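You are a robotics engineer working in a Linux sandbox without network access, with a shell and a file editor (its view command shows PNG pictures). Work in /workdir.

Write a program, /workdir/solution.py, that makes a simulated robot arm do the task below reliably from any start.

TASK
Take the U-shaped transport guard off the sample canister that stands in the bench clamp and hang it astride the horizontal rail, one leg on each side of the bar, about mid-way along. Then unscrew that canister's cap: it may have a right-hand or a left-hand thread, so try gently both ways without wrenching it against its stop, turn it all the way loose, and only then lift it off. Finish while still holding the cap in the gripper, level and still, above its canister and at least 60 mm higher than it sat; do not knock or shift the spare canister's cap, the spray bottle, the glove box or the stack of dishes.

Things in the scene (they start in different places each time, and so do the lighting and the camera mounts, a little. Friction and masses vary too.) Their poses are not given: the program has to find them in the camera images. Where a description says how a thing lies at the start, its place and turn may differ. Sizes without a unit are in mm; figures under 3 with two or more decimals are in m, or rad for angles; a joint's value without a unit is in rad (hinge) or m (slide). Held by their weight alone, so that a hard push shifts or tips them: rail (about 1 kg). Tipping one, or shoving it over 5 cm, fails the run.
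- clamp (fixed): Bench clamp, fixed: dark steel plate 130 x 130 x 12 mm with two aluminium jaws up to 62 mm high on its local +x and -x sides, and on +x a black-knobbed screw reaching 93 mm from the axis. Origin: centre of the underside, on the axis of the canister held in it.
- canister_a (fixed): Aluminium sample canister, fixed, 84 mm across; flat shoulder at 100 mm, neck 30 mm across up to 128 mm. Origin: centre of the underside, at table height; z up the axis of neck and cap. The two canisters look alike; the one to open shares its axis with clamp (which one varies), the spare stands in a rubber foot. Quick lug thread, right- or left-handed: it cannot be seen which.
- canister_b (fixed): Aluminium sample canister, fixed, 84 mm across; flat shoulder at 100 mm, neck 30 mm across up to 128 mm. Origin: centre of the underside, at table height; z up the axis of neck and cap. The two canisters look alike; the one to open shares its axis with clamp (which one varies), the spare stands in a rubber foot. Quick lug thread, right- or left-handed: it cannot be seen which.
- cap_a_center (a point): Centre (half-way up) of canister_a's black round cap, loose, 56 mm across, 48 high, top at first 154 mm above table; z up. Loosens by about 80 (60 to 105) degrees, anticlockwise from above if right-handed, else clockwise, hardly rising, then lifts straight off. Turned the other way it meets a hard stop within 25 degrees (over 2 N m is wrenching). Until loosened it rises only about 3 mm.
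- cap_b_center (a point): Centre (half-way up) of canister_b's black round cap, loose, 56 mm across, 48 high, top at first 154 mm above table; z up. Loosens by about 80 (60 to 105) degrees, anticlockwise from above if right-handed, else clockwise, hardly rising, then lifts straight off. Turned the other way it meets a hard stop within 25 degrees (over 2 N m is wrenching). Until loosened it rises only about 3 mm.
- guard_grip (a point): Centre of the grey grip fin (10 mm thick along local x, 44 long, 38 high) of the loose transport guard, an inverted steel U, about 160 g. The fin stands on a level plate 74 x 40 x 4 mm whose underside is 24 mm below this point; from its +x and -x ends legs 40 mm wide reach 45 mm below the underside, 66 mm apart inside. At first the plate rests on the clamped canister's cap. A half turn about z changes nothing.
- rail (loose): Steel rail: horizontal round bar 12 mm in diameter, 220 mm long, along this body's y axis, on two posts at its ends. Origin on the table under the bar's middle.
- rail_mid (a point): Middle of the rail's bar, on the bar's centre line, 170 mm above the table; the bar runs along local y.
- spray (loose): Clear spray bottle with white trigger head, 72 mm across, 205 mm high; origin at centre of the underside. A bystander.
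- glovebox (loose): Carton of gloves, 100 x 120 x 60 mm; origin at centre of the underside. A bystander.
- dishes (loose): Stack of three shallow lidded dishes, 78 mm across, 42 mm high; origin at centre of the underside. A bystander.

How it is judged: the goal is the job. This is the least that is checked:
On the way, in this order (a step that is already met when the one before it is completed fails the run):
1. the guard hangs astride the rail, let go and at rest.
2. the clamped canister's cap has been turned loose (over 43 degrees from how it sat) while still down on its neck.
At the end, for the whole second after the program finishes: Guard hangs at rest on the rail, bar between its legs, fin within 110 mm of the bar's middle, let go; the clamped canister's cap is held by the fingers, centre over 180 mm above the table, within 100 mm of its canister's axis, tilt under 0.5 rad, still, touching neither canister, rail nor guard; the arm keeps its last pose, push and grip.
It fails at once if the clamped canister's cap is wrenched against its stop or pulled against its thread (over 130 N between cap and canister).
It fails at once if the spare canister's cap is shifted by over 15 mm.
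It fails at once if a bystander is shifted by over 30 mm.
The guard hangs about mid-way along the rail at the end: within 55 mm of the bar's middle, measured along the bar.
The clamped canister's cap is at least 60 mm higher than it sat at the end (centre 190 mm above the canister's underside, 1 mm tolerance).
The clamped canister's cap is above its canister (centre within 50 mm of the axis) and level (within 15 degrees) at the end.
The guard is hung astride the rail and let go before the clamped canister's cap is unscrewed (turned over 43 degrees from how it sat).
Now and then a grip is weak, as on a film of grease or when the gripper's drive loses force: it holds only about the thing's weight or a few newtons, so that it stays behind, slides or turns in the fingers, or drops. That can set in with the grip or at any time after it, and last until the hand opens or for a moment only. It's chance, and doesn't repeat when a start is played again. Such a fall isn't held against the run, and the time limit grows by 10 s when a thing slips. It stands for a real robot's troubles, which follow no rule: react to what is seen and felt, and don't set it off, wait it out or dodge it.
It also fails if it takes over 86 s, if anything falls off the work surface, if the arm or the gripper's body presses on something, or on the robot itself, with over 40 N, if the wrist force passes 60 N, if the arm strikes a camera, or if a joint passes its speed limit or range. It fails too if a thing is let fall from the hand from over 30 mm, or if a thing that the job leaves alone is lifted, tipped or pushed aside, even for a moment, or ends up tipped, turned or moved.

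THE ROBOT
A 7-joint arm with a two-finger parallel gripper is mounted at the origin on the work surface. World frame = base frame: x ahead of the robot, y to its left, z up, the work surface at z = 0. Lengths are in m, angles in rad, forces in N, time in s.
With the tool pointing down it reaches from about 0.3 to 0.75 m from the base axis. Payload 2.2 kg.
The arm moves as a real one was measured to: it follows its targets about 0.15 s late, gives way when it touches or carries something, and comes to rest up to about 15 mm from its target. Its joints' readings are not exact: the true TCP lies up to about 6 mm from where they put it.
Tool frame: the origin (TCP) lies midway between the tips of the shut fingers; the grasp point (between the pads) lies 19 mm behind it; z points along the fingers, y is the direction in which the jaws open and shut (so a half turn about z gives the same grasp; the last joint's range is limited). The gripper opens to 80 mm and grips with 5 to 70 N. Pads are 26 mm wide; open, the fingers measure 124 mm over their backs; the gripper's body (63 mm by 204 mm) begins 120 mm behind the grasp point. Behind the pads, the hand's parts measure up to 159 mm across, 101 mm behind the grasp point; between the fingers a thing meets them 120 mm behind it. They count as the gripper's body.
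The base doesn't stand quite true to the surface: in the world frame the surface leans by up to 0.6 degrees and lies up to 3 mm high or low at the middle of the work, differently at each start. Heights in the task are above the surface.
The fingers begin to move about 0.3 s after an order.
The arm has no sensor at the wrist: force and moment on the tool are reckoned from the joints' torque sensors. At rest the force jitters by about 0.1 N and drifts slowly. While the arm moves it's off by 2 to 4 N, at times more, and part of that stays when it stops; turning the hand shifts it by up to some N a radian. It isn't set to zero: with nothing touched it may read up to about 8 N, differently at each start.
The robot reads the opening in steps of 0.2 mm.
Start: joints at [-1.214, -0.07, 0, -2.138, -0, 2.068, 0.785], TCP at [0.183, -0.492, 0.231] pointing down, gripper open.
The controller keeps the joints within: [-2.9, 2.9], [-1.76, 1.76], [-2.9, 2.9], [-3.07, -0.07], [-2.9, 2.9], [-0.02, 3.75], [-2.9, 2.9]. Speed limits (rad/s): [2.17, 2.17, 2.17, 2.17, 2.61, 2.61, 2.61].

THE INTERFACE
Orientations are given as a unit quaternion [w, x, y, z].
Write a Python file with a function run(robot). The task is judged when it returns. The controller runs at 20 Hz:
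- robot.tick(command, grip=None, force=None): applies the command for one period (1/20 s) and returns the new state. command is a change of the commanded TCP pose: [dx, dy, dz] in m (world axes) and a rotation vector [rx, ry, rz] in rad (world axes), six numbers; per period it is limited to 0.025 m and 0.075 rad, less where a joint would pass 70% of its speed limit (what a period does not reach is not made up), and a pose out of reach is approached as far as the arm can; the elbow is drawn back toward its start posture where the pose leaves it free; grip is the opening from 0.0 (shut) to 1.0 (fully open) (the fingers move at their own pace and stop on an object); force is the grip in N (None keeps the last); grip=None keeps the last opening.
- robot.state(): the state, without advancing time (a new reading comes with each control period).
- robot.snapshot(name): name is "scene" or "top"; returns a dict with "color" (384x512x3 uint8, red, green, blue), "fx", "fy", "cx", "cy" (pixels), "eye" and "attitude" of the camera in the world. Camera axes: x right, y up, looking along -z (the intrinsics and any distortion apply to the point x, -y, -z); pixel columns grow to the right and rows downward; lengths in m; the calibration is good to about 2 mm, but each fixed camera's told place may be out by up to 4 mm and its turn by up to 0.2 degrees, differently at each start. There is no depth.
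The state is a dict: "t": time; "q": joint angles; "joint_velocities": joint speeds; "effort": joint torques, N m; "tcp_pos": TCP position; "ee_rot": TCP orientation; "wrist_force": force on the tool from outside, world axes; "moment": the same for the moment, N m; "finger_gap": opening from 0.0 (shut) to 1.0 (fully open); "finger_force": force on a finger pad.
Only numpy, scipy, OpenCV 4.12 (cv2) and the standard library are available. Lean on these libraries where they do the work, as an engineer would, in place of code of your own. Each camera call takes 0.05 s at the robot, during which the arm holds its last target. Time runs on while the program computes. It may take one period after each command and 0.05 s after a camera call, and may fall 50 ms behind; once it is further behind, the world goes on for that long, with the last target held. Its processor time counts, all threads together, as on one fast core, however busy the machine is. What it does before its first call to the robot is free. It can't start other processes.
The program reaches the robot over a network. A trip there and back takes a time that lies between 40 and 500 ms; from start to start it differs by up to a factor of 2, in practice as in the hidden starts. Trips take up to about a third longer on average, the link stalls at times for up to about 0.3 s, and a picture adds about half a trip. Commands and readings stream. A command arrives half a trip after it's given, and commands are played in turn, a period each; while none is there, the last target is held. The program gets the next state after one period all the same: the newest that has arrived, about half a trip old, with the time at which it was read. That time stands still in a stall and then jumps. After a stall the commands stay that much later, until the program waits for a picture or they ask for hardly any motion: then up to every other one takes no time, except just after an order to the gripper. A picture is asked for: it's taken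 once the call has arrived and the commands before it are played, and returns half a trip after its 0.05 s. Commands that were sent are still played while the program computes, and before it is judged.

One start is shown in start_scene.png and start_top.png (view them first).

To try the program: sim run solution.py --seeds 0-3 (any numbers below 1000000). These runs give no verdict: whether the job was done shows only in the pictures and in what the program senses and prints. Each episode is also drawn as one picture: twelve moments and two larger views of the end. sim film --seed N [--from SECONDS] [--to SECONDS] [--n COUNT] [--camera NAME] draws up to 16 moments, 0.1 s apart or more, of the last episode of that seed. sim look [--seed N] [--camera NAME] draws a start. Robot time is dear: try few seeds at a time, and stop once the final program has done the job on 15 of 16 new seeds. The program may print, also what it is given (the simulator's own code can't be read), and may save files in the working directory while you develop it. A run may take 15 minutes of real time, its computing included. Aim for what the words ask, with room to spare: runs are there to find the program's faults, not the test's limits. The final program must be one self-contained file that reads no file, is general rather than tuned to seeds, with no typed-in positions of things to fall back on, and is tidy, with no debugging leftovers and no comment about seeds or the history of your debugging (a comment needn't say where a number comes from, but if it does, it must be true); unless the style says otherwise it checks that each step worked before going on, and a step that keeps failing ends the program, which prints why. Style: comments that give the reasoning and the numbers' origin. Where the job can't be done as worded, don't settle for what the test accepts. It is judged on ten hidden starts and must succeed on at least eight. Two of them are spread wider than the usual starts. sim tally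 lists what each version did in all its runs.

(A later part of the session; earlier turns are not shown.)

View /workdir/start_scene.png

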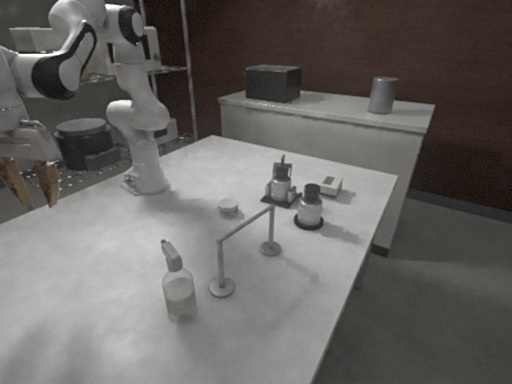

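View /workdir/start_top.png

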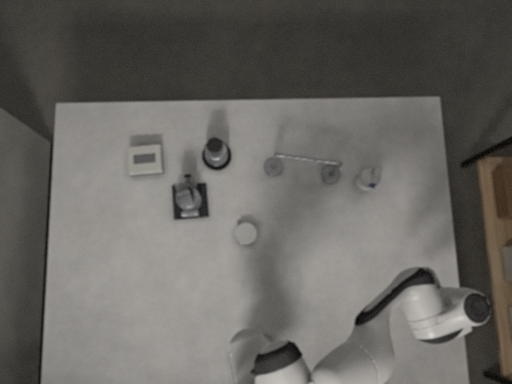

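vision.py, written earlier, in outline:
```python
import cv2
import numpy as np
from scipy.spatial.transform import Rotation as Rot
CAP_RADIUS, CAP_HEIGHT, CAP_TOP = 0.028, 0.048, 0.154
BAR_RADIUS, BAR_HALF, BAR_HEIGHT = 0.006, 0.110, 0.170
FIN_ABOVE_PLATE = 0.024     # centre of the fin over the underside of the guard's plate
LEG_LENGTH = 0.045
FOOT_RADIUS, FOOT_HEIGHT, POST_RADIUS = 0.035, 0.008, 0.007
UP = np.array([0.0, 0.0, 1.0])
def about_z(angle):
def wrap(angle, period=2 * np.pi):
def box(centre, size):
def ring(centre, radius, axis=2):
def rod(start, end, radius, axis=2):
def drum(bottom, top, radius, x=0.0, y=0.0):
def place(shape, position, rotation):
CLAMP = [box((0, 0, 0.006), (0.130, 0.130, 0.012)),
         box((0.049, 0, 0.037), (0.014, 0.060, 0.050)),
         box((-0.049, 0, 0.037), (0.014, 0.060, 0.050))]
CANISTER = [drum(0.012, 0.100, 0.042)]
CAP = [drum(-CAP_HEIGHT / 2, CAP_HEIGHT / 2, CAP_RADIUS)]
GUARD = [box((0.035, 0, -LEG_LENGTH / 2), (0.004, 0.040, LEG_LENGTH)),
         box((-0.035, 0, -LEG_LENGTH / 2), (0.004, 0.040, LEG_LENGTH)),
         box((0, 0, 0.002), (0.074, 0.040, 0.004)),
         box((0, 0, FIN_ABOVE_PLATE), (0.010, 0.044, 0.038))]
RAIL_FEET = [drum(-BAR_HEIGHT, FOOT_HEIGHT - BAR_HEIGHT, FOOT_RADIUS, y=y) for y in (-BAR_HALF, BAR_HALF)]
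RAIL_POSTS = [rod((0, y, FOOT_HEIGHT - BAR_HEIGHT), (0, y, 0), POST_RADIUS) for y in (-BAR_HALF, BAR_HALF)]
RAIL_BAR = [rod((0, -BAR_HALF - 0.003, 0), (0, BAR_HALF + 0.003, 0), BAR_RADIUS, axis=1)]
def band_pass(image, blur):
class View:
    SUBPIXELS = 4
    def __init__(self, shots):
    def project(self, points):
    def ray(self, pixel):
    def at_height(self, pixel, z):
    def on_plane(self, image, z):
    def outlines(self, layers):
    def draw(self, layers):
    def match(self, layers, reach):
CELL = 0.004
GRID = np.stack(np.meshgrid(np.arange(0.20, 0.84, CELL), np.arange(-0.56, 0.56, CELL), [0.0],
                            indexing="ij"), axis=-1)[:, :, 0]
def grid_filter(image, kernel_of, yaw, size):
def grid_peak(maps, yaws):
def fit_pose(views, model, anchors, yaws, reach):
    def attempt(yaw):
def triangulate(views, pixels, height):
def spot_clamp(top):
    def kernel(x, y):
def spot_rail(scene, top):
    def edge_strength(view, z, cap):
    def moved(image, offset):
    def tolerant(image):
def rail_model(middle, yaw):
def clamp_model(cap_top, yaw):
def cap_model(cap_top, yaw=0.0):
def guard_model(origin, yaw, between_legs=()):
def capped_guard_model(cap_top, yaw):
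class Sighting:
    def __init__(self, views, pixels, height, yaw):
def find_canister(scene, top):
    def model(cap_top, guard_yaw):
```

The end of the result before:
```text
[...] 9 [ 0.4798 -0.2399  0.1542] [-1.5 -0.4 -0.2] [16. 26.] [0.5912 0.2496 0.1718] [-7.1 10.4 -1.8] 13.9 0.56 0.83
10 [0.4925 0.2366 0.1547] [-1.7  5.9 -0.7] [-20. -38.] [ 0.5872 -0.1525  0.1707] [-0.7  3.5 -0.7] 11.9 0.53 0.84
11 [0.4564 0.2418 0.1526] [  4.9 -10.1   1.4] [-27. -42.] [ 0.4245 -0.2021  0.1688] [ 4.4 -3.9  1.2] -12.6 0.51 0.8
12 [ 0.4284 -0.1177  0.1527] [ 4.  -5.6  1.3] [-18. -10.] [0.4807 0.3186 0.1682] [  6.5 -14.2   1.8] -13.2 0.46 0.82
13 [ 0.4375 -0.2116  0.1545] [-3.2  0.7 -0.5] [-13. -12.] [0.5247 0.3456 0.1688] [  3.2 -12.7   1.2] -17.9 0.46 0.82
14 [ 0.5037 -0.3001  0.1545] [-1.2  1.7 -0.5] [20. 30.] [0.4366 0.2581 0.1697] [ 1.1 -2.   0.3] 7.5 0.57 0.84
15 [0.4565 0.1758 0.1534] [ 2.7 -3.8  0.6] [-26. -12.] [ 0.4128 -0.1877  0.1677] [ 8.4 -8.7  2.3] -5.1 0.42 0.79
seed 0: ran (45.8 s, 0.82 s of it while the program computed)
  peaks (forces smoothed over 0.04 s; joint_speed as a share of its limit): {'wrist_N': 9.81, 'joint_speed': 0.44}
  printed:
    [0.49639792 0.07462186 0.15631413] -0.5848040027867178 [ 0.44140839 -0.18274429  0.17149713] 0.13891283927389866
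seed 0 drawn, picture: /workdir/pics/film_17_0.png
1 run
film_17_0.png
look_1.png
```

View /workdir/pics/film_17_0.png

```bash
cd /workdir; cp exp.pkl exp0.pkl; cat > lg.py <<'E'
import pickle,sys,numpy as np,cv2
from scipy.spatial.transform import Rotation as Rot
np.set_printoptions(suppress=True,linewidth=200)
L,S=pickle.load(open(sys.argv[1],'rb')); st=int(sys.argv[2])
for i,l in enumerate(L):
    if i%st==0:
        R=Rot.from_quat(l['ee_rot'],scalar_first=True); e=(R*Rot.from_rotvec(l['cR']).inv()).as_rotvec()
        f=lambda v,fm:' '.join(fm%x for x in v)
        print('%5.2f %-7s'%(l['t'],l['tag']),f(l['tcp_pos']*1e3,'%6.1f'),'|',f((l['tcp_pos']-l['cp'])*1e3,'%5.1f'),'|',f(np.degrees(e),'%4.1f'),'q7 %4.0f|'%np.degrees(l['q'][6]),f(l['wrist_force'],'%5.1f'),'|',f(l['moment'],'%5.2f'),'| %.1f %.1f'%(l['finger_gap']*80,l['finger_force']))
from vision import View
T=[]
for n,d,s in S:
    v=View([d]); u=v.project(s['tcp_pos']); im=cv2.getRectSubPix(d['color'],(80,80),tuple(u)); im=cv2.resize(im,None,fx=4,fy=4,interpolation=cv2.INTER_CUBIC)[...,::-1].copy()
    im=cv2.convertScaleAbs(im,alpha=1.3); cv2.circle(im,(160,160),2,(0,0,255),-1); cv2.putText(im,n,(5,20),0,.7,(0,255,0),2); T.append(im)
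while len(T)%5: T.append(T[0]*0)
cv2.imwrite('a.png',np.vstack([np.hstack(T[i:i+5]) for i in range(0,len(T),5)]))
E
python3 lg.py exp0.pkl 4
```

View /workdir/a.png

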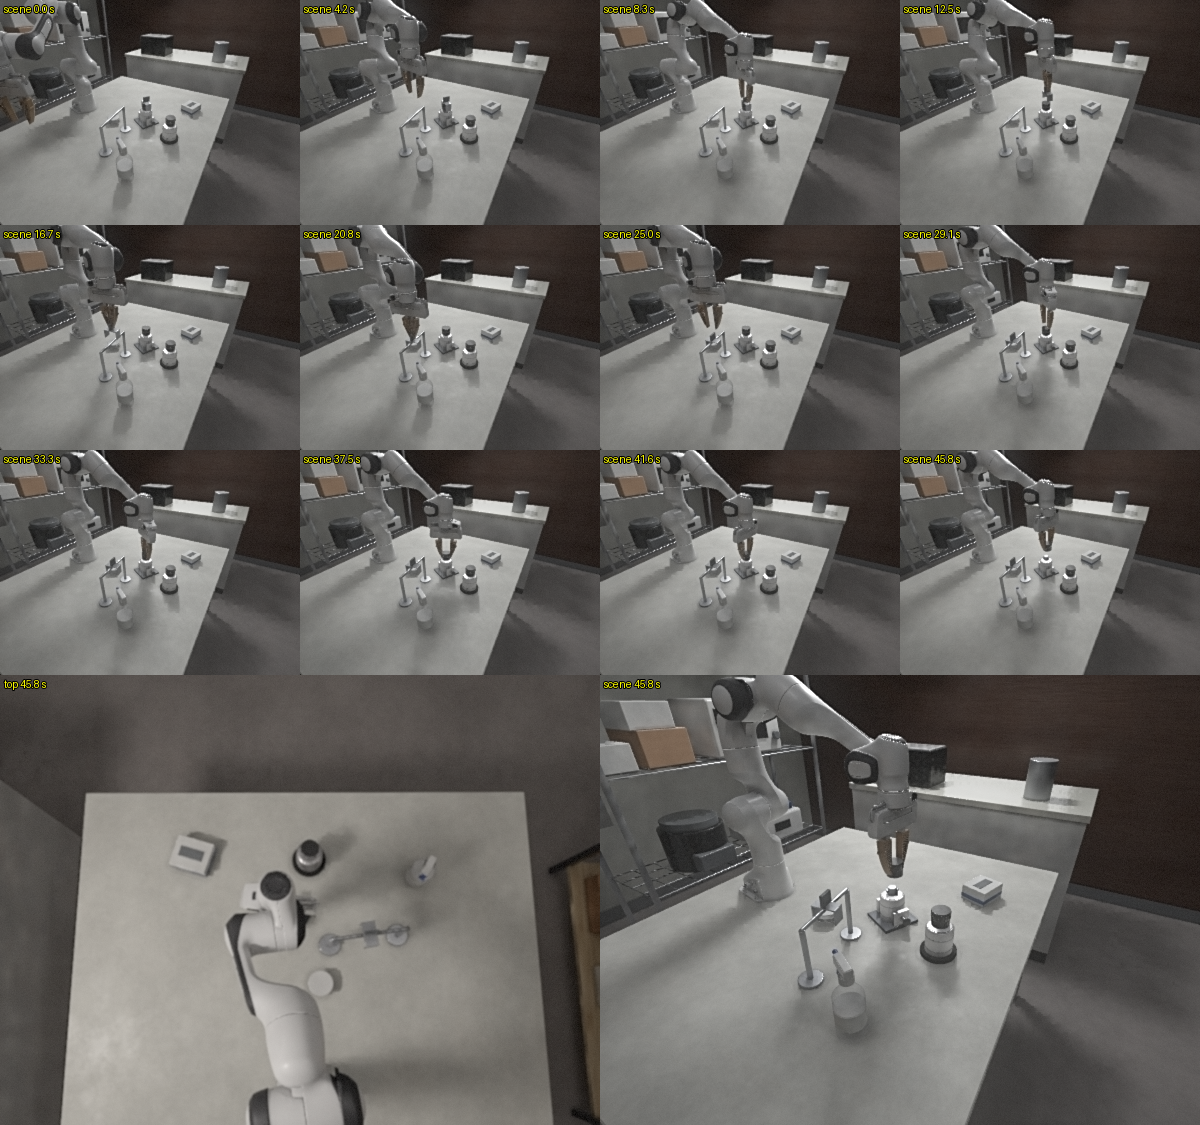

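```text
 1.38 start    183.4 -491.9  229.5 |  -0.0  -0.0  -0.8 | -0.0 -0.0 -0.0 q7   45|   2.0   1.6  -2.7 |  0.25 -0.21  0.05 | 80.1 0.0
 1.58 start    183.4 -491.9  229.6 |  -0.0  -0.0 -17.8 | -0.0 -0.0 -0.0 q7   45|   2.1   1.8  -3.0 |  0.29 -0.23  0.07 | 80.1 0.0
 1.78 start    185.6 -497.8  240.3 |   2.2  -5.9 -37.0 | -0.9 -0.3 -0.0 q7   45|   2.4   2.6  -5.7 |  0.46 -0.20  0.13 | 80.1 0.0
 1.98 start    186.2 -499.5  273.1 |   2.8  -7.6 -29.7 | -1.4 -0.5  0.0 q7   45|   3.2   3.5  -5.3 |  0.64 -0.25  0.18 | 80.1 0.0
 2.18 toguard  185.5 -497.8  301.9 |   1.9  -6.3  -7.6 | -1.5 -0.6  0.0 q7   45|   1.5   3.4  -5.4 |  0.60  0.06  0.18 | 80.1 0.0
 2.38 toguard  185.1 -496.7  308.6 |  -3.6 -14.4   0.4 | -1.3 -0.5  0.9 q7   45|   0.1   3.1  -6.2 |  0.56  0.31  0.15 | 80.1 0.0
 2.58 toguard  187.2 -492.8  307.5 | -13.2 -31.8   2.4 | -0.8 -0.3  3.1 q7   45|  -0.1   1.5  -4.2 |  0.28  0.21  0.08 | 80.1 0.0
 2.78 toguard  201.7 -475.0  303.0 | -16.6 -46.3   2.5 | -0.2  0.2  4.8 q7   49|   0.5   1.2  -4.6 |  0.21  0.13  0.09 | 80.1 0.0
 2.98 toguard  220.0 -441.7  299.6 | -21.4 -54.8   5.2 |  0.3  0.6  6.3 q7   55|   1.4   1.8  -3.5 |  0.32 -0.10  0.10 | 80.1 0.0
 3.18 toguard  242.9 -396.5  294.9 | -25.9 -59.3   7.5 |  0.8  0.9  7.4 q7   62|   1.7  -0.2  -3.4 | -0.04 -0.19  0.01 | 80.1 0.0
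 3.38 toguard  268.8 -345.7  288.4 | -30.5 -63.7   9.0 |  1.2  1.3  8.5 q7   71|   1.2   0.1  -3.1 |  0.00 -0.15  0.04 | 80.1 0.0
 3.58 toguard  299.3 -284.7  280.5 | -32.4 -61.2   9.5 |  1.5  1.7  8.9 q7   83|   1.8   1.4  -3.6 |  0.21 -0.24  0.08 | 80.1 0.0
 3.78 toguard  329.6 -223.7  272.5 | -34.7 -59.4   9.9 |  1.3  2.0  9.1 q7   95|   2.9   0.1  -3.4 |  0.03 -0.48  0.03 | 80.1 0.0
 3.98 toguard  360.5 -164.1  264.0 | -35.5 -56.9   9.6 |  0.8  2.0  8.9 q7  108|   2.5   1.3  -3.0 |  0.24 -0.45  0.08 | 80.1 0.0
 4.17 toguard  387.8 -109.8  256.9 | -37.3 -55.4  10.1 |  0.0  1.7  8.6 q7  120|   4.1   1.0  -3.6 |  0.25 -0.67  0.14 | 80.1 0.0
 4.38 toguard  413.2  -57.1  247.5 | -37.4 -48.7   7.3 | -1.1  1.1  7.5 q7  133|   2.4  -0.9  -5.5 |  0.00 -0.33  0.03 | 80.1 0.0
 4.58 toguard  438.5  -10.6  241.7 | -32.6 -39.5   6.9 | -1.0  0.5  6.2 q7  145|   4.5  -0.8  -3.1 | -0.05 -0.72  0.08 | 80.1 0.0
 4.78 toguard  459.8   28.8  236.1 | -26.2 -27.1   5.1 | -0.1  0.3  4.7 q7  155|   4.1  -1.3  -3.8 | -0.11 -0.63  0.08 | 80.1 0.0
 4.98 toguard  475.4   58.6  230.5 | -19.1 -12.5   1.7 |  0.4  0.6  3.3 q7  162|   4.1  -1.2  -4.5 | -0.11 -0.65  0.06 | 80.1 0.0
 5.18 fix      487.6   71.5  227.2 |  -8.8  -3.1  -1.1 | -0.2  0.7  2.2 q7  164|   3.0  -2.2  -2.6 | -0.35 -0.52  0.01 | 80.1 0.0
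 5.38 fix      493.1   73.4  225.5 |  -3.3  -1.2  -2.8 | -0.2  0.7  1.6 q7  165|   4.0  -1.3  -3.0 | -0.14 -0.70  0.07 | 80.1 0.0
 5.58 fix      493.5   72.8  225.4 |  -2.9  -1.9  -3.0 | -0.1  0.7  1.5 q7  165|   4.0  -1.7  -3.1 | -0.21 -0.69  0.08 | 80.1 0.0
 5.78 fix      493.5   73.0  225.4 |  -5.3  -3.1  -5.5 | -0.3  1.4  2.7 q7  165|   4.1  -1.9  -3.1 | -0.25 -0.72  0.10 | 80.1 0.0
 5.98 fix      495.9   76.2  227.0 |  -3.4  -0.2  -4.3 |  0.3  1.2  2.2 q7  165|   4.8  -2.0  -3.3 | -0.26 -0.80  0.10 | 80.1 0.0
 6.18 fix      497.5   76.2  229.3 |  -1.8  -0.2  -2.0 |  0.1  0.7  1.6 q7  165|   5.0  -1.0  -4.7 | -0.05 -0.78  0.14 | 80.1 0.0
 6.38 fix      497.7   76.0  229.8 |  -1.4  -0.1  -1.3 |  0.0  0.6  1.6 q7  165|   5.4  -1.0  -4.9 | -0.05 -0.83  0.16 | 80.1 0.0
 6.58 fix      497.8   75.7  229.8 |  -0.2   0.7   0.0 |  0.2  0.5  1.6 q7  165|   5.2  -0.9  -4.5 | -0.02 -0.83  0.16 | 80.1 0.0
 6.78 fix      497.8   75.1  229.7 |  -0.1   0.2  -0.1 |  0.2  0.5  1.6 q7  165|   5.1  -0.5  -4.5 |  0.01 -0.81  0.16 | 80.1 0.0
 6.98 fix      497.8   75.1  229.6 |  -0.1   0.2  -0.1 |  0.2  0.5  1.6 q7  165|   5.0  -0.4  -4.5 |  0.04 -0.77  0.17 | 80.1 0.0
 7.33 down     497.8   75.2  229.6 |  -0.2   0.2   3.1 |  0.2  0.5  1.6 q7  165|   5.0  -0.4  -4.5 |  0.04 -0.78  0.16 | 80.1 0.0
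 7.53 down     496.7   75.2  227.8 |  -1.3   0.3  14.4 |  0.1  0.7  1.6 q7  165|   6.5  -0.3  -3.2 |  0.04 -1.06  0.21 | 80.1 0.0
 7.72 down     491.3   74.9  217.2 |  -6.7  -0.0  22.1 | -0.1  1.6  1.5 q7  165|   7.0   0.4  -3.6 |  0.16 -1.18  0.26 | 80.1 0.0
 7.92 down     489.6   73.9  198.2 |  -8.4  -1.0  19.7 | -0.5  1.6  1.4 q7  165|   7.1  -0.4  -3.7 |  0.03 -1.22  0.25 | 80.1 0.0
 8.12 down     489.4   73.3  181.8 |  -8.5  -1.6  11.7 | -0.6  1.6  1.4 q7  165|   6.6  -0.2  -2.8 |  0.03 -1.17  0.25 | 80.1 0.0
 8.32 down     490.2   72.9  172.6 |  -7.8  -2.1   2.8 | -0.5  1.6  1.4 q7  165|   5.1  -1.3  -1.7 | -0.19 -0.93  0.15 | 80.1 0.0
 8.53 down     490.8   72.8  171.9 |  -7.2  -2.1   2.1 | -0.5  1.5  1.3 q7  165|   4.9  -1.2  -1.5 | -0.19 -0.93  0.15 | 80.1 0.0
 8.71 down     490.8   72.9  171.9 |  -8.0  -2.3   2.6 | -0.6  1.6  1.3 q7  165|   4.9  -1.2  -1.5 | -0.17 -0.90  0.15 | 80.1 0.0
 8.93 down     491.8   73.0  171.9 | -11.8  -3.6   5.7 | -1.1  2.2  1.1 q7  165|   4.7  -1.4  -1.4 | -0.19 -0.86  0.14 | 80.1 0.0
 9.12 down     495.9   74.2  169.3 |  -7.6  -2.5   3.1 | -0.8  1.5  1.2 q7  165|   3.5  -2.4  -2.2 | -0.38 -0.61  0.05 | 80.1 0.0
 9.32 down     496.5   74.6  168.5 |  -7.1  -2.0   2.3 | -0.5  1.5  1.2 q7  165|   3.7  -2.3  -1.4 | -0.37 -0.67  0.05 | 80.1 0.0
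 9.68 close    496.5   74.9  168.5 |  -7.0  -1.8   2.3 | -0.5  1.5  1.2 q7  165|   3.9  -2.5  -1.8 | -0.39 -0.67  0.06 | 80.1 0.0
 9.90 close    496.5   74.9  168.5 |  -7.0  -1.8   2.3 | -0.5  1.5  1.2 q7  165|   3.9  -2.5  -1.7 | -0.41 -0.69  0.06 | 80.1 0.0
10.10 close    496.5   74.9  168.5 |  -7.0  -1.8   2.3 | -0.5  1.5  1.2 q7  165|   3.8  -2.6  -1.6 | -0.42 -0.69  0.07 | 66.1 0.0
10.30 close    496.5   74.9  168.5 |  -7.1  -1.8   2.3 | -0.5  1.5  1.2 q7  165|   3.9  -2.6  -1.7 | -0.42 -0.70  0.03 | 46.2 0.0
10.50 close    496.5   74.9  168.5 |  -7.0  -1.8   2.3 | -0.5  1.5  1.2 q7  165|   3.9  -2.6  -1.7 | -0.42 -0.68  0.06 | 26.4 0.0
10.70 close    496.9   74.8  168.6 |  -6.6  -1.8   2.4 | -0.5  1.4  1.2 q7  165|   4.4  -2.6  -1.5 | -0.46 -0.76  0.05 | 8.3 30.0
10.90 close    496.9   74.9  168.6 |  -6.6  -1.8   2.4 | -0.5  1.4  1.2 q7  165|   4.1  -2.7  -1.3 | -0.45 -0.71  0.06 | 8.3 30.0
11.24 lift     496.9   74.8  168.6 |  -6.6  -1.8   2.0 | -0.5  1.4  1.2 q7  165|   4.1  -2.7  -1.4 | -0.45 -0.70  0.06 | 8.3 30.0
11.45 lift     496.9   74.8  168.6 |  -6.6  -1.8  -5.9 | -0.5  1.4  1.2 q7  165|   4.0  -2.7  -1.4 | -0.44 -0.69  0.06 | 8.3 30.0
11.64 lift     497.9   75.6  169.4 |  -5.7  -1.0 -21.5 | -0.2  1.3  1.0 q7  165|   3.5  -2.0  -3.9 | -0.33 -0.62  0.06 | 8.3 30.0
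11.85 lift     506.0   75.1  182.4 |   2.4  -1.5 -29.0 |  0.2  0.1  0.1 q7  165|   6.1  -2.1  -6.5 | -0.28 -0.92  0.14 | 8.3 30.0
12.05 lift     507.6   75.8  202.7 |   4.1  -0.8 -27.9 |  0.1 -0.0 -0.5 q7  165|   6.0  -1.8  -7.0 | -0.17 -0.85  0.16 | 8.3 30.0
12.25 lift     507.7   75.0  222.6 |   4.1  -1.6 -20.5 | -0.3 -0.1 -0.7 q7  164|   5.2  -0.3  -5.6 |  0.06 -0.73  0.17 | 8.3 30.0
12.44 lift     507.4   74.0  236.3 |   3.9  -2.6  -9.8 | -0.6 -0.1 -0.7 q7  164|   4.8   0.0  -5.4 |  0.13 -0.67  0.17 | 8.3 30.0
12.65 lift     506.6   73.8  240.5 |   3.1  -2.8  -5.7 | -0.8 -0.1 -0.7 q7  164|   6.0  -0.1  -5.4 |  0.11 -0.89  0.22 | 8.3 30.0
12.84 lift     506.4   73.8  240.4 |   2.8  -2.8  -5.8 | -0.8 -0.1 -0.7 q7  164|   6.3   0.0  -5.4 |  0.14 -0.93  0.23 | 8.3 30.0
13.20 torail   506.4   73.9  240.4 |   3.4  -0.5  -5.8 | -0.8 -0.1 -1.1 q7  164|   6.3   0.0  -5.4 |  0.12 -0.96  0.24 | 8.3 30.0
13.40 torail   506.2   72.3  240.8 |   5.6   8.0  -5.8 | -0.7 -0.1 -2.5 q7  163|   5.0   0.7  -5.2 |  0.20 -0.75  0.19 | 8.3 30.0
13.60 torail   505.1   63.3  243.3 |   8.7  16.4  -3.9 | -0.4 -0.0 -4.1 q7  161|   5.5   0.6  -4.4 |  0.17 -0.86  0.20 | 8.3 30.0
13.80 torail   501.7   46.8  244.2 |  10.9  23.6  -3.7 |  0.0  0.0 -5.6 q7  156|   6.9   0.5  -4.9 |  0.13 -1.08  0.24 | 8.3 30.0
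14.00 torail   495.5   24.1  245.8 |  11.5  29.4  -3.0 |  0.4 -0.1 -6.9 q7  151|   5.2   2.1  -4.4 |  0.38 -0.81  0.22 | 8.3 30.0
14.18 torail   487.0   -3.2  249.0 |  10.6  33.5  -0.9 | -0.0 -0.3 -8.3 q7  145|   5.1   0.5  -3.8 |  0.09 -0.78  0.14 | 8.3 30.0
14.40 torail   476.8  -37.5  250.6 |   8.2  31.8  -0.2 | -0.1 -0.2 -8.3 q7  138|   5.2  -0.3  -4.3 | -0.01 -0.78  0.12 | 8.3 30.0
14.60 torail   468.4  -69.8  251.1 |   7.4  30.9  -0.8 |  0.2 -0.0 -8.2 q7  130|   4.3   0.3  -5.8 |  0.09 -0.57  0.11 | 8.3 30.0
14.80 torail   460.6 -101.0  251.8 |   6.4  28.2  -1.0 |  0.3  0.0 -7.6 q7  123|   4.6   1.5  -5.2 |  0.30 -0.68  0.15 | 8.3 30.0
15.00 torail   452.4 -129.1  251.9 |   3.9  23.8  -1.7 |  0.3  0.1 -6.7 q7  116|   3.1   2.3  -5.4 |  0.43 -0.40  0.17 | 8.3 30.0
15.19 torail   444.7 -151.2  251.4 |   0.4  19.2  -2.7 |  0.3  0.2 -5.6 q7  110|   2.7   1.6  -3.5 |  0.27 -0.40  0.10 | 8.3 30.0
15.40 torail   438.8 -168.6  251.4 |  -3.2  11.9  -3.0 |  0.3  0.3 -3.9 q7  105|   2.2   1.3  -5.9 |  0.24 -0.23  0.10 | 8.3 30.0
15.60 torail   436.8 -178.4  251.9 |  -4.6   4.4  -2.6 |  0.2  0.2 -2.2 q7  103|   2.5   0.9  -5.6 |  0.20 -0.27  0.09 | 8.3 30.0
15.80 torail   436.8 -180.5  251.7 |  -4.6   2.3  -2.8 |  0.3  0.3 -1.4 q7  102|   3.8   2.3  -5.9 |  0.41 -0.49  0.14 | 8.3 30.0
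16.00 torail   437.1 -179.6  251.8 |  -4.3   3.1  -2.7 |  0.3  0.3 -1.0 q7  102|   3.1   2.7  -5.7 |  0.48 -0.39  0.15 | 8.3 30.0
16.19 torail   437.0 -179.9  252.1 |  -8.1   5.4  -4.6 |  0.5  0.5 -1.7 q7  102|   3.2   2.6  -5.9 |  0.45 -0.37  0.14 | 8.3 30.0
16.39 torail   438.5 -181.3  253.6 |  -7.2   4.5  -3.5 |  0.4  0.4 -1.5 q7  102|   1.7   2.5  -5.8 |  0.43 -0.12  0.12 | 8.3 30.0
16.60 torail   440.9 -182.7  254.7 |  -4.8   3.1  -2.3 |  0.3  0.3 -1.2 q7  102|   2.8   2.9  -6.0 |  0.53 -0.28  0.16 | 8.3 30.0
16.99 lower    440.9 -182.6  254.5 |  -4.8   3.2  -2.3 |  0.3  0.4 -1.0 q7  102|   2.7   2.5  -6.2 |  0.44 -0.27  0.13 | 8.3 30.0
17.19 lower    440.9 -182.5  254.3 |  -4.9   3.3   4.6 |  0.4  0.4 -0.9 q7  102|   2.6   2.8  -5.9 |  0.51 -0.25  0.15 | 8.3 30.0
17.39 lower    440.4 -182.2  250.2 |  -5.3   3.6  14.3 |  0.6  0.8 -0.7 q7  102|   3.1   1.1  -4.9 |  0.17 -0.36  0.07 | 8.3 30.0
17.58 lower    441.1 -182.4  237.3 |  -4.6   3.4  16.7 |  0.9  1.1 -0.6 q7  102|   1.5   0.2  -6.8 |  0.03 -0.05  0.01 | 8.3 30.0
17.78 lower    441.2 -182.4  220.4 |  -4.6   3.4  10.7 |  1.0  1.3 -0.4 q7  102|   0.7   2.7  -5.1 |  0.46 -0.03  0.12 | 8.3 30.0
17.99 lower    441.3 -182.4  208.9 |  -4.5   3.4   1.8 |  1.0  1.3 -0.2 q7  102|   2.2   2.5  -4.5 |  0.38 -0.33  0.11 | 8.3 30.0
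18.19 lower    441.6 -182.6  206.1 |  -4.2   3.2  -0.9 |  1.0  1.2 -0.2 q7  102|   2.8   2.6  -4.0 |  0.41 -0.42  0.12 | 8.3 30.0
18.38 lower    441.8 -182.7  206.3 |  -3.9   3.1  -0.7 |  0.9  1.1 -0.1 q7  102|   2.6   2.2  -4.3 |  0.35 -0.39  0.12 | 8.3 30.0
18.58 lower    441.8 -182.7  206.4 |  -3.6   3.2   0.9 |  1.6  1.8  0.7 q7  102|   2.8   2.1  -4.1 |  0.34 -0.41  0.09 | 8.3 30.0
18.79 lower    442.6 -183.1  205.5 |  -2.7   2.8   0.3 |  1.5  1.7  0.9 q7  102|   2.6   2.5  -4.1 |  0.40 -0.34  0.13 | 8.3 30.0
18.98 lower    443.0 -183.2  202.2 |  -2.3   2.6  -3.1 |  1.3  1.4  0.9 q7  102|   3.4   1.1  -4.8 |  0.19 -0.48  0.06 | 8.3 30.0
19.38 touch    443.4 -183.5  202.2 |  -2.0   2.3  -2.4 |  1.2  1.4  0.9 q7  102|   3.5   1.4  -4.7 |  0.24 -0.48  0.08 | 8.3 30.0
19.58 touch    443.3 -183.5  202.2 |  -2.0   2.4  -0.1 |  1.2  1.3  0.9 q7  102|   3.9   1.5  -4.5 |  0.26 -0.54  0.09 | 8.3 30.0
19.78 touch    442.8 -183.4  200.4 |  -2.6   2.5   0.5 |  1.2  1.3  0.9 q7  102|   3.8   1.5  -3.9 |  0.25 -0.57  0.10 | 8.3 30.0
19.98 touch    442.2 -183.2  198.3 |  -3.1   2.7   0.9 |  1.2  1.3  0.9 q7  103|   3.6   1.5  -3.6 |  0.27 -0.56  0.10 | 8.3 30.0
20.18 touch    441.8 -183.1  196.5 |  -3.5   2.8   1.5 |  1.1  1.2  0.9 q7  103|   3.7   2.2  -3.6 |  0.38 -0.56  0.11 | 8.3 30.0
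20.38 touch    441.3 -182.9  194.6 |  -4.0   2.9   2.0 |  1.1  1.2  0.9 q7  103|   3.6   1.3  -3.9 |  0.23 -0.52  0.08 | 8.3 30.0
20.58 touch    440.9 -182.8  192.7 |  -4.5   3.1   2.5 |  1.1  1.1  0.9 q7  103|   4.4   1.7  -4.0 |  0.28 -0.65  0.11 | 8.3 30.0
20.78 touch    440.8 -182.7  190.4 |  -4.6   3.1   2.6 |  1.0  1.1  0.9 q7  103|   4.2   2.1  -3.9 |  0.35 -0.62  0.11 | 8.3 30.0
20.98 touch    441.1 -183.0  189.9 |  -4.2   2.9   4.4 |  1.0  1.0  0.9 q7  103|   3.1   2.2  -1.2 |  0.43 -0.33  0.10 | 8.3 30.0
21.18 touch    441.4 -183.1  189.8 |  -4.0   2.8   6.7 |  1.0  1.0  0.9 q7  103|   2.5   2.4   1.4 |  0.47 -0.19  0.10 | 8.3 30.0
21.38 touch    441.6 -183.2  189.7 |  -3.7   2.7   7.2 |  0.9  0.9  0.9 q7  103|   1.9   2.8   4.2 |  0.59 -0.05  0.11 | 8.3 30.0
21.57 touch    441.8 -183.3  189.7 |  -3.6   2.6   7.2 |  0.9  0.9  0.9 q7  103|   2.0   3.1   3.8 |  0.64 -0.03  0.14 | 8.3 30.0
21.92 open     441.7 -183.3  189.6 |  -3.6   2.6   7.2 |  0.9  0.9  0.9 q7  103|   2.0   3.1   3.8 |  0.63 -0.03  0.12 | 8.3 30.0
22.12 open     441.7 -183.3  189.6 |  -3.6   2.6   7.2 |  0.9  0.9  0.9 q7  103|   2.0   3.1   3.8 |  0.64 -0.04  0.14 | 8.3 30.0
22.15 open     441.8 -183.3  189.7 |  -3.6   2.6   7.2 |  0.9  0.9  0.9 q7  103|   1.9   3.1   3.8 |  0.65 -0.04  0.15 | 8.3 30.0
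22.52 open     441.9 -183.3  184.1 |  -3.5   2.6   1.6 |  0.9  0.8  0.9 q7  103|   3.4   3.3   1.0 |  0.58 -0.43  0.17 | 32.0 1.3
22.73 open     442.4 -183.5  184.2 |  -2.9   2.4   1.8 |  0.9  0.7  0.9 q7  103|   3.3   2.7  -1.6 |  0.48 -0.44  0.16 | 47.4 0.7
22.93 open     442.4 -183.5  184.2 |  -3.0   2.4   1.8 |  0.9  0.7  0.9 q7  103|   3.8   2.8  -1.4 |  0.49 -0.51  0.17 | 48.0 0.7
23.39 up       442.4 -183.5  184.3 |  -2.9   2.4   1.3 |  0.9  0.7  0.9 q7  103|   3.7   2.8  -1.5 |  0.50 -0.52  0.16 | 48.0 0.6
23.61 up       442.4 -183.5  184.3 |  -2.9   2.4  -9.9 |  0.9  0.7  0.9 q7  103|   3.6   2.8  -1.6 |  0.48 -0.50  0.15 | 48.0 0.6
23.81 up       445.5 -184.7  188.5 |   0.1   1.2 -27.7 |  0.7  0.2  0.9 q7  103|   3.0   2.7  -4.8 |  0.50 -0.30  0.13 | 48.0 0.0
24.01 up       451.9 -187.3  209.3 |   6.5  -1.4 -31.3 |  0.1 -1.0  0.9 q7  103|   2.7   2.0  -5.9 |  0.41 -0.10  0.12 | 48.0 0.0
24.06 up       451.9 -187.2  215.3 |   6.5  -1.4 -42.8 |  0.1 -1.1  0.9 q7  103|   3.2   1.6  -7.0 |  0.34 -0.13  0.13 | 48.0 0.0
24.89 up       450.4 -186.7  259.9 |   5.1  -0.8  -2.6 |  0.1 -1.0  0.9 q7  103|   0.9   2.5  -3.9 |  0.48  0.10  0.13 | 48.0 0.0
25.08 tocap    450.2 -186.5  259.8 |   4.0  -4.7  -2.0 |  0.1 -1.0 -1.2 q7  103|   1.1   2.3  -3.7 |  0.44  0.05  0.13 | 48.0 0.0
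25.28 tocap    451.1 -183.5  259.7 |   2.6 -13.7  -0.2 |  0.1 -1.0 -7.0 q7  103|   0.6   1.0  -3.2 |  0.25  0.11  0.07 | 52.7 0.0
25.48 tocap    454.6 -171.9  259.3 |   2.4 -21.3   2.5 |  0.2 -0.9 -12.8 q7  100|   1.4   0.9  -1.9 |  0.20 -0.07  0.04 | 71.8 0.0
25.69 tocap    458.2 -152.9  255.7 |   1.0 -27.5   3.1 |  0.3 -0.5 -16.7 q7   93|   0.8   0.6  -2.0 |  0.11  0.03  0.03 | 79.9 0.0
25.78 tocap    459.8 -142.2  253.7 |  -3.1 -46.3   5.8 |  0.3 -0.4 -26.8 q7   89|  -0.2   1.2  -0.9 |  0.21  0.14  0.06 | 80.1 0.0
26.09 tocap    464.3 -108.9  248.6 |  -5.0 -45.1   5.9 |  0.2  0.1 -27.2 q7   77|  -0.6   2.2  -1.7 |  0.32  0.24  0.07 | 80.1 0.0
26.29 tocap    465.6  -94.5  246.6 | -10.1 -63.3   9.1 |  0.1  0.2 -34.0 q7   69|  -3.0  -0.5  -4.9 | -0.20  0.75  0.07 | 80.1 0.0
26.49 tocap    468.5  -56.9  242.9 | -13.3 -56.7  10.5 | -0.3  0.4 -34.1 q7   57|  -4.5  -0.4  -2.8 | -0.21  0.90  0.15 | 80.1 0.0
26.69 tocap    471.9  -25.9  239.1 | -15.3 -53.3  11.2 | -0.4  0.3 -31.7 q7   44|  -5.6  -1.1  -3.9 | -0.41  1.08  0.24 | 80.1 0.0
26.89 tocap    476.5    3.6  231.9 | -15.0 -46.1   7.6 | -0.5  0.2 -27.2 q7   32|  -6.5  -2.9  -3.9 | -0.74  1.19  0.30 | 80.1 0.0
26.92 tocap    477.1    7.2  231.1 | -17.5 -58.3   9.3 | -0.5  0.0 -33.5 q7   30|  -6.0  -3.3  -4.1 | -0.81  1.11  0.30 | 80.1 0.0
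27.28 tocap    485.2   49.9  224.3 | -11.0 -23.7   3.8 | -0.4  0.1 -14.3 q7   12|  -3.7  -4.1  -4.5 | -1.00  0.59  0.24 | 80.1 0.0
27.48 tocap    488.3   63.9  221.6 |  -8.1 -10.7   4.6 | -0.4  0.3 -6.8 q7    6|  -5.7  -5.0  -2.2 | -1.08  0.97  0.39 | 80.1 0.0
27.69 tocap    490.4   71.4  220.2 |  -6.0  -3.2  24.8 | -0.4  0.4 -2.1 q7    2|  -6.2  -5.3  -3.5 | -1.15  1.00  0.42 | 80.1 0.0
27.89 tocap    491.1   72.1  216.7 |  -5.3  -2.5  43.0 | -0.3  0.6 -1.1 q7    1|  -6.8  -4.8  -1.6 | -1.03  1.12  0.40 | 80.1 0.0
28.07 tocap    492.0   72.7  196.2 |  -4.4  -2.0  25.9 | -0.3  0.9 -1.0 q7    1|  -5.9  -5.4  -2.0 | -1.14  0.97  0.41 | 80.1 0.0
28.28 tocap    492.3   73.6  170.9 |  -4.1  -1.0   0.6 | -0.2  1.3 -0.9 q7    1|  -6.1  -5.5  -3.9 | -1.16  0.94  0.41 | 80.1 0.0
28.42 tocap    493.5   73.9  168.4 |  -2.9  -0.7  -1.9 | -0.1  1.2 -0.9 q7    1|  -5.1  -5.5  -2.2 | -1.14  0.81  0.40 | 80.1 0.0
28.68 tocap    494.0   74.1  168.6 |  -5.3  -1.3  -3.6 | -0.3  2.2 -1.9 q7    1|  -5.1  -5.6  -2.9 | -1.18  0.78  0.37 | 80.1 0.0
28.89 tocap    494.2   74.2  168.6 |  -5.1  -1.2  -3.6 | -0.2  2.2 -1.9 q7    1|  -5.2  -5.9  -2.8 | -1.22  0.84  0.39 | 80.1 0.0
29.09 tocap    498.2   75.2  170.0 |  -1.1  -0.2  -2.2 | -0.1  1.4 -1.2 q7    0|  -5.3  -6.5  -3.3 | -1.36  0.85  0.41 | 80.1 0.0
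29.64 down     498.8   75.4  170.7 |  -0.5   0.0  -0.7 | -0.1  1.3 -1.0 q7   -0|  -5.5  -6.7  -3.9 | -1.41  0.88  0.41 | 80.1 0.0
29.83 down     498.7   75.4  170.4 |  -0.6   0.0   5.5 | -0.1  1.3 -1.0 q7   -0|  -5.3  -6.5  -3.6 | -1.39  0.85  0.40 | 80.1 0.0
30.02 down     497.4   75.1  166.9 |  -1.9  -0.2  13.2 | -0.0  1.2 -1.0 q7   -0|  -4.5  -6.4  -2.6 | -1.34  0.74  0.36 | 80.1 0.0
30.15 down     495.8   74.9  162.0 |  -3.6  -0.4  21.2 | -0.0  1.1 -1.0 q7   -0|  -4.3  -5.9  -1.7 | -1.20  0.74  0.34 | 80.1 0.0
30.44 down     495.3   75.1  147.2 |  -4.1  -0.3  17.7 |  0.0  1.1 -1.0 q7   -0|  -3.5  -5.9  -3.2 | -1.23  0.57  0.31 | 80.1 0.0
30.64 down     495.6   75.2  142.2 |  -3.7  -0.2  19.2 |  0.1  1.0 -1.0 q7   -0|  -4.0  -5.7  -2.1 | -1.21  0.68  0.34 | 80.1 0.0
30.84 down     494.9   75.3  129.8 |  -4.4  -0.1   7.6 |  0.1  1.1 -1.0 q7   -0|  -4.1  -5.3  -1.0 | -1.07  0.74  0.32 | 80.1 0.0
31.04 down     495.9   75.5  123.4 |  -3.4   0.1   1.1 |  0.1  1.1 -1.0 q7   -0|  -4.8  -6.4  -1.6 | -1.28  0.87  0.37 | 80.1 0.0
31.24 down     496.3   75.6  123.0 |  -3.0   0.2   0.8 |  0.1  1.0 -1.0 q7   -0|  -4.9  -6.3  -1.5 | -1.25  0.85  0.38 | 80.1 0.0
31.44 down     496.3   75.6  123.0 |  -3.1   1.2   3.5 |  0.4  0.9 -1.1 q7   -0|  -4.8  -6.4  -1.4 | -1.27  0.84  0.38 | 80.1 0.0
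31.64 down     496.3   75.6  123.0 |  -3.1   1.2   3.5 |  0.4  0.9 -1.1 q7   -0|  -4.9  -6.4  -1.4 | -1.27  0.87  0.38 | 80.1 0.0
31.82 down     495.9   75.6  122.0 |  -3.6   1.2   2.4 |  0.4  1.0 -1.1 q7   -0|  -4.8  -6.3  -1.2 | -1.27  0.85  0.38 | 80.1 0.0
32.27 close    495.9   75.6  121.2 |  -3.6   1.2   1.6 |  0.4  1.0 -1.1 q7   -0|  -4.3  -6.4  -1.3 | -1.27  0.75  0.36 | 80.1 0.0
32.47 close    495.9   75.5  121.2 |  -3.5   1.1   1.6 |  0.4  1.0 -1.1 q7   -0|  -4.3  -6.4  -1.4 | -1.26  0.74  0.37 | 80.1 0.0
32.66 close    495.9   75.5  121.2 |  -3.5   1.1   1.6 |  0.4  1.0 -1.1 q7   -0|  -4.3  -6.4  -1.4 | -1.28  0.76  0.38 | 70.8 0.0
32.87 close    498.7   73.7  121.8 |  -0.8  -0.7   2.3 |  0.4  0.6 -1.2 q7   -0|  -6.2  -6.0  -0.5 | -1.09  1.06  0.41 | 53.5 20.0
33.07 close    498.6   74.0  121.8 |  -0.8  -0.4   2.3 |  0.3  0.6 -1.1 q7   -0|  -5.4  -7.2  -0.9 | -1.57  0.82  0.43 | 53.5 20.0
33.27 close    498.7   74.0  121.8 |  -0.8  -0.4   2.3 |  0.3  0.6 -1.2 q7   -0|  -5.4  -7.2  -0.9 | -1.56  0.80  0.43 | 53.5 20.0
33.46 close    498.6   74.0  121.8 |  -0.8  -0.4   2.3 |  0.3  0.6 -1.1 q7   -0|  -5.4  -7.1  -0.9 | -1.57  0.79  0.43 | 53.5 20.0
33.67 close    498.6   74.0  121.8 |  -0.8  -0.4   2.3 |  0.3  0.6 -1.2 q7   -0|  -5.4  -7.2  -0.9 | -1.55  0.80  0.44 | 53.5 20.0
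34.01 turn1    498.6   74.0  121.8 |  -0.8  -0.4   2.3 |  0.3  0.6 -4.4 q7   -0|  -5.5  -7.2  -0.9 | -1.57  0.82  0.39 | 53.5 20.0
34.21 turn1    498.6   74.0  121.8 |  -0.8  -0.4   2.3 |  0.3  0.6 -5.3 q7   -3|  -5.5  -6.8  -1.1 | -1.48  0.85  0.40 | 53.5 20.0
34.39 turn1    498.7   74.1  121.8 |  -0.8  -0.4   2.3 |  0.2  0.6 -5.7 q7   -6|  -3.9  -7.2  -1.7 | -1.51  0.53  0.37 | 53.5 20.0
34.61 turn1    498.6   74.3  121.8 |  -0.9  -0.1   2.3 |  0.2  0.6 -5.6 q7   -9|  -4.3  -6.9  -0.3 | -1.39  0.68  0.41 | 53.5 20.0
34.81 turn1    498.6   74.3  121.8 |  -0.9  -0.1   2.3 |  0.1  0.6 -7.1 q7  -11|  -4.8  -7.2   0.9 | -1.43  0.91  0.38 | 53.5 20.0
35.01 turn1    498.6   74.1  121.8 |  -0.8  -0.3   2.3 |  0.1  0.6 -7.4 q7  -15|  -5.0  -6.9  -0.3 | -1.42  0.99  0.35 | 53.5 20.0
35.21 turn1    498.7   74.0  121.8 |  -0.8  -0.4   2.3 | -0.0  0.5 -7.4 q7  -18|  -5.0  -6.9  -0.9 | -1.42  0.91  0.38 | 53.5 20.0
35.41 turn1    498.7   73.8  121.8 |  -0.8  -0.6   2.3 | -0.1  0.5 -7.4 q7  -21|  -4.7  -8.2  -1.1 | -1.62  0.81  0.43 | 53.5 20.0
35.61 turn1    498.7   73.8  121.8 |  -0.8  -0.6   2.3 | -0.1  0.5 -7.3 q7  -25|  -4.8  -8.7  -0.9 | -1.67  0.82  0.48 | 53.5 20.0
35.81 turn1    498.7   73.8  121.8 |  -0.8  -0.6   2.3 | -0.2  0.5 -7.3 q7  -28|  -5.9  -8.4  -0.1 | -1.62  1.08  0.47 | 53.5 20.0
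36.00 turn1    498.7   73.7  121.8 |  -0.8  -0.7   2.3 | -0.2  0.5 -7.4 q7  -32|  -5.2  -8.3   1.6 | -1.53  0.98  0.46 | 53.5 20.0
36.21 turn1    498.7   73.5  121.8 |  -0.7  -1.0   2.3 | -0.3  0.4 -7.3 q7  -35|  -3.4  -8.0   1.7 | -1.49  0.69  0.40 | 53.5 20.0
36.41 turn1    498.8   73.3  121.8 |  -0.7  -1.1   2.3 | -0.3  0.4 -7.2 q7  -39|  -4.6  -7.9   0.7 | -1.51  0.94  0.41 | 53.5 20.0
36.61 turn1    498.7   73.2  121.8 |  -0.7  -1.2   2.2 | -0.4  0.4 -7.2 q7  -42|  -6.5  -7.6   1.6 | -1.46  1.52  0.35 | 53.3 20.0
36.81 turn1    498.6   73.2  121.7 |  -0.8  -1.2   2.2 | -0.5  0.3 -7.2 q7  -46|  -7.6  -8.0   3.6 | -1.52  1.94  0.37 | 53.3 20.0
37.01 turn1    498.5   73.1  121.7 |  -0.9  -1.3   2.1 | -0.5  0.3 -7.3 q7  -49|  -7.3  -8.1   4.2 | -1.57  1.99  0.35 | 53.3 20.0
37.21 turn1    498.4   73.1  121.6 |  -1.0  -1.3   2.1 | -0.5  0.3 -7.3 q7  -53|  -6.8  -9.3   5.5 | -1.79  1.96  0.41 | 53.3 20.0
37.41 turn1    498.4   73.0  121.6 |  -1.0  -1.4   2.1 | -0.5  0.3 -7.2 q7  -56|  -5.9 -10.0   5.7 | -1.93  1.78  0.42 | 53.3 20.0
37.60 turn1    498.3   72.8  121.6 |  -1.1  -1.6   2.1 | -0.5  0.2 -7.4 q7  -60|  -5.3 -10.6   5.1 | -2.05  1.63  0.45 | 53.3 20.0
37.81 turn1    498.1   72.7  121.6 |  -1.4  -1.7   2.1 | -0.5  0.2 -7.3 q7  -63|  -6.0 -10.3   6.2 | -2.00  1.78  0.44 | 53.3 20.0
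38.00 turn1    497.9   72.7  121.6 |  -1.6  -1.7   2.0 | -0.5  0.2 -7.4 q7  -67|  -5.6  -9.7   5.3 | -1.89  1.66  0.39 | 53.3 20.0
38.21 turn1    497.7   72.6  121.6 |  -1.8  -1.8   2.0 | -0.6  0.2 -7.2 q7  -70|  -4.2 -11.1   5.1 | -2.14  1.39  0.47 | 53.3 20.0
38.41 turn1    497.6   72.5  121.6 |  -1.9  -1.9   2.0 | -0.6  0.2 -7.2 q7  -74|  -2.8 -10.6   5.4 | -2.06  1.15  0.47 | 53.3 20.0
38.61 turn1    497.5   72.4  121.6 |  -1.9  -2.0   2.0 | -0.6  0.1 -7.2 q7  -77|  -3.0  -9.9   4.6 | -1.94  1.12  0.44 | 53.3 20.0
38.81 turn1    497.5   72.2  121.6 |  -1.9  -2.3   2.0 | -0.6  0.1 -7.2 q7  -81|  -2.4  -9.9   4.2 | -1.92  0.94  0.41 | 53.3 20.0
39.01 turn1    497.4   72.0  121.6 |  -2.0  -2.4   2.0 | -0.6  0.0 -7.2 q7  -84|  -2.0  -8.5   4.7 | -1.71  0.90  0.36 | 53.3 20.0
39.20 turn1    497.2   71.9  121.5 |  -2.2  -2.5   2.0 | -0.6  0.0 -7.4 q7  -87|  -2.6  -7.3   4.5 | -1.48  0.97  0.30 | 53.3 20.0
39.41 turn1    497.1   71.8  121.5 |  -2.3  -2.6   2.0 | -0.6 -0.0 -7.2 q7  -91|  -1.8  -7.6   5.0 | -1.55  0.85  0.31 | 53.3 20.0
39.60 turn1    497.0   71.7  121.5 |  -2.5  -2.7   2.0 | -0.6 -0.1 -7.4 q7  -94|  -1.7  -7.3   5.4 | -1.52  0.81  0.30 | 53.3 20.0
39.81 turn1    496.9   71.6  121.6 |  -2.5  -2.8   2.0 | -0.7 -0.1 -7.2 q7  -98|  -1.2  -7.3   5.7 | -1.53  0.72  0.30 | 53.3 20.0
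40.00 turn1    496.9   71.4  121.6 |  -2.5  -3.0   2.0 | -0.6 -0.2 -7.3 q7 -101|   0.0  -7.2   4.3 | -1.52  0.44  0.31 | 53.3 20.0
40.21 turn1    497.0   71.2  121.6 |  -2.5  -3.2   2.0 | -0.6 -0.2 -7.2 q7 -105|   0.1  -7.6   3.4 | -1.60  0.37  0.31 | 53.3 20.0
40.41 turn1    496.9   71.0  121.6 |  -2.6  -3.4   2.0 | -0.6 -0.3 -7.2 q7 -108|   0.3  -7.5   3.5 | -1.58  0.31  0.29 | 53.3 20.0
40.61 turn1    496.8   70.9  121.6 |  -2.7  -3.5   2.0 | -0.6 -0.3 -7.2 q7 -112|   1.2  -6.2   3.0 | -1.37  0.13  0.28 | 53.3 20.0
40.81 turn1    496.7   70.5  121.6 |  -2.7  -3.9   2.0 | -0.6 -0.3 -7.3 q7 -115|   0.9  -6.4   2.7 | -1.51  0.15  0.19 | 53.3 20.0
41.01 turn1    496.7   69.5  121.6 |  -2.7  -4.9   2.0 | -0.6 -0.4 -4.0 q7 -118|   0.4  -7.5   2.9 | -1.74  0.20  0.09 | 53.3 20.0
41.20 turn1    496.8   69.4  121.6 |  -2.7  -5.0   2.1 | -0.6 -0.4 -2.2 q7 -120|   1.8  -7.3   1.2 | -1.71 -0.14 -0.21 | 53.3 20.0
41.41 pull     496.8   69.4  121.6 |  -2.6  -5.0  -1.0 | -0.6 -0.4 -2.1 q7 -120|   1.9  -7.4   1.3 | -1.71 -0.16 -0.25 | 53.3 20.0
41.61 pull     496.8   69.4  121.7 |  -2.6  -5.0  -6.8 | -0.6 -0.4 -2.1 q7 -120|   2.8  -7.1  -2.5 | -1.63 -0.40 -0.22 | 53.3 20.0
41.81 pull     496.8   69.4  122.0 |  -2.6  -5.0 -12.6 | -0.6 -0.3 -2.0 q7 -120|   4.3  -6.9  -8.8 | -1.55 -0.88 -0.20 | 53.3 20.0
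42.00 pull     497.0   69.4  123.3 |  -2.5  -5.0 -17.3 | -0.6 -0.1 -2.0 q7 -120|   4.4  -7.8 -10.5 | -1.72 -0.85 -0.17 | 53.3 20.0
42.21 pull     497.2   69.3  126.8 |  -2.2  -5.1 -19.8 | -0.7  0.3 -2.0 q7 -120|   3.8  -8.5 -12.1 | -1.81 -0.68 -0.13 | 53.3 20.0
42.41 pull     497.5   69.3  131.0 |  -1.9  -5.2 -21.5 | -0.7  0.6 -2.0 q7 -121|   2.9  -9.5 -11.1 | -1.98 -0.45 -0.02 | 53.3 20.0
42.61 pull     499.1   71.3  142.9 |  -0.4  -3.1 -15.7 | -0.6  0.3 -1.1 q7 -121|   3.1  -6.9  -5.0 | -1.05 -0.46  0.37 | 53.3 20.0
42.81 pull     503.4   72.8  153.4 |   3.9  -1.6 -11.2 | -0.5 -0.6 -0.9 q7 -121|   5.7  -6.1  -4.8 | -1.01 -1.11  0.33 | 53.3 20.0
43.01 pull     503.4   72.8  157.6 |   4.0  -1.6 -13.0 | -0.5 -0.5 -0.8 q7 -121|   5.4  -6.2  -5.1 | -1.03 -1.09  0.36 | 53.3 20.0
43.21 pull     503.8   72.9  163.6 |   4.3  -1.5 -13.0 | -0.5 -0.5 -0.8 q7 -121|   5.4  -6.6  -4.9 | -1.10 -1.09  0.35 | 53.3 20.0
43.41 pull     503.7   72.9  169.9 |   4.2  -1.5 -12.7 | -0.5 -0.5 -0.8 q7 -121|   5.1  -5.8  -5.4 | -0.93 -1.04  0.32 | 53.3 20.0
43.61 pull     503.6   72.9  175.8 |   4.2  -1.5 -12.7 | -0.5 -0.5 -0.8 q7 -121|   4.4  -6.2  -5.1 | -0.99 -0.92  0.31 | 53.3 20.0
43.81 pull     503.7   73.0  181.8 |   4.2  -1.4 -12.7 | -0.5 -0.5 -0.8 q7 -121|   4.2  -5.8  -5.1 | -0.95 -0.87  0.28 | 53.3 20.0
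44.00 pull     503.7   73.0  187.6 |   4.3  -1.4  -7.0 | -0.5 -0.5 -0.8 q7 -121|   4.8  -7.5  -4.9 | -1.23 -0.97  0.33 | 53.3 20.0
44.21 pull     503.3   72.9  189.6 |   3.9  -1.5  -4.9 | -0.5 -0.5 -0.8 q7 -121|   4.9  -7.6  -5.7 | -1.24 -1.02  0.37 | 53.3 20.0
```

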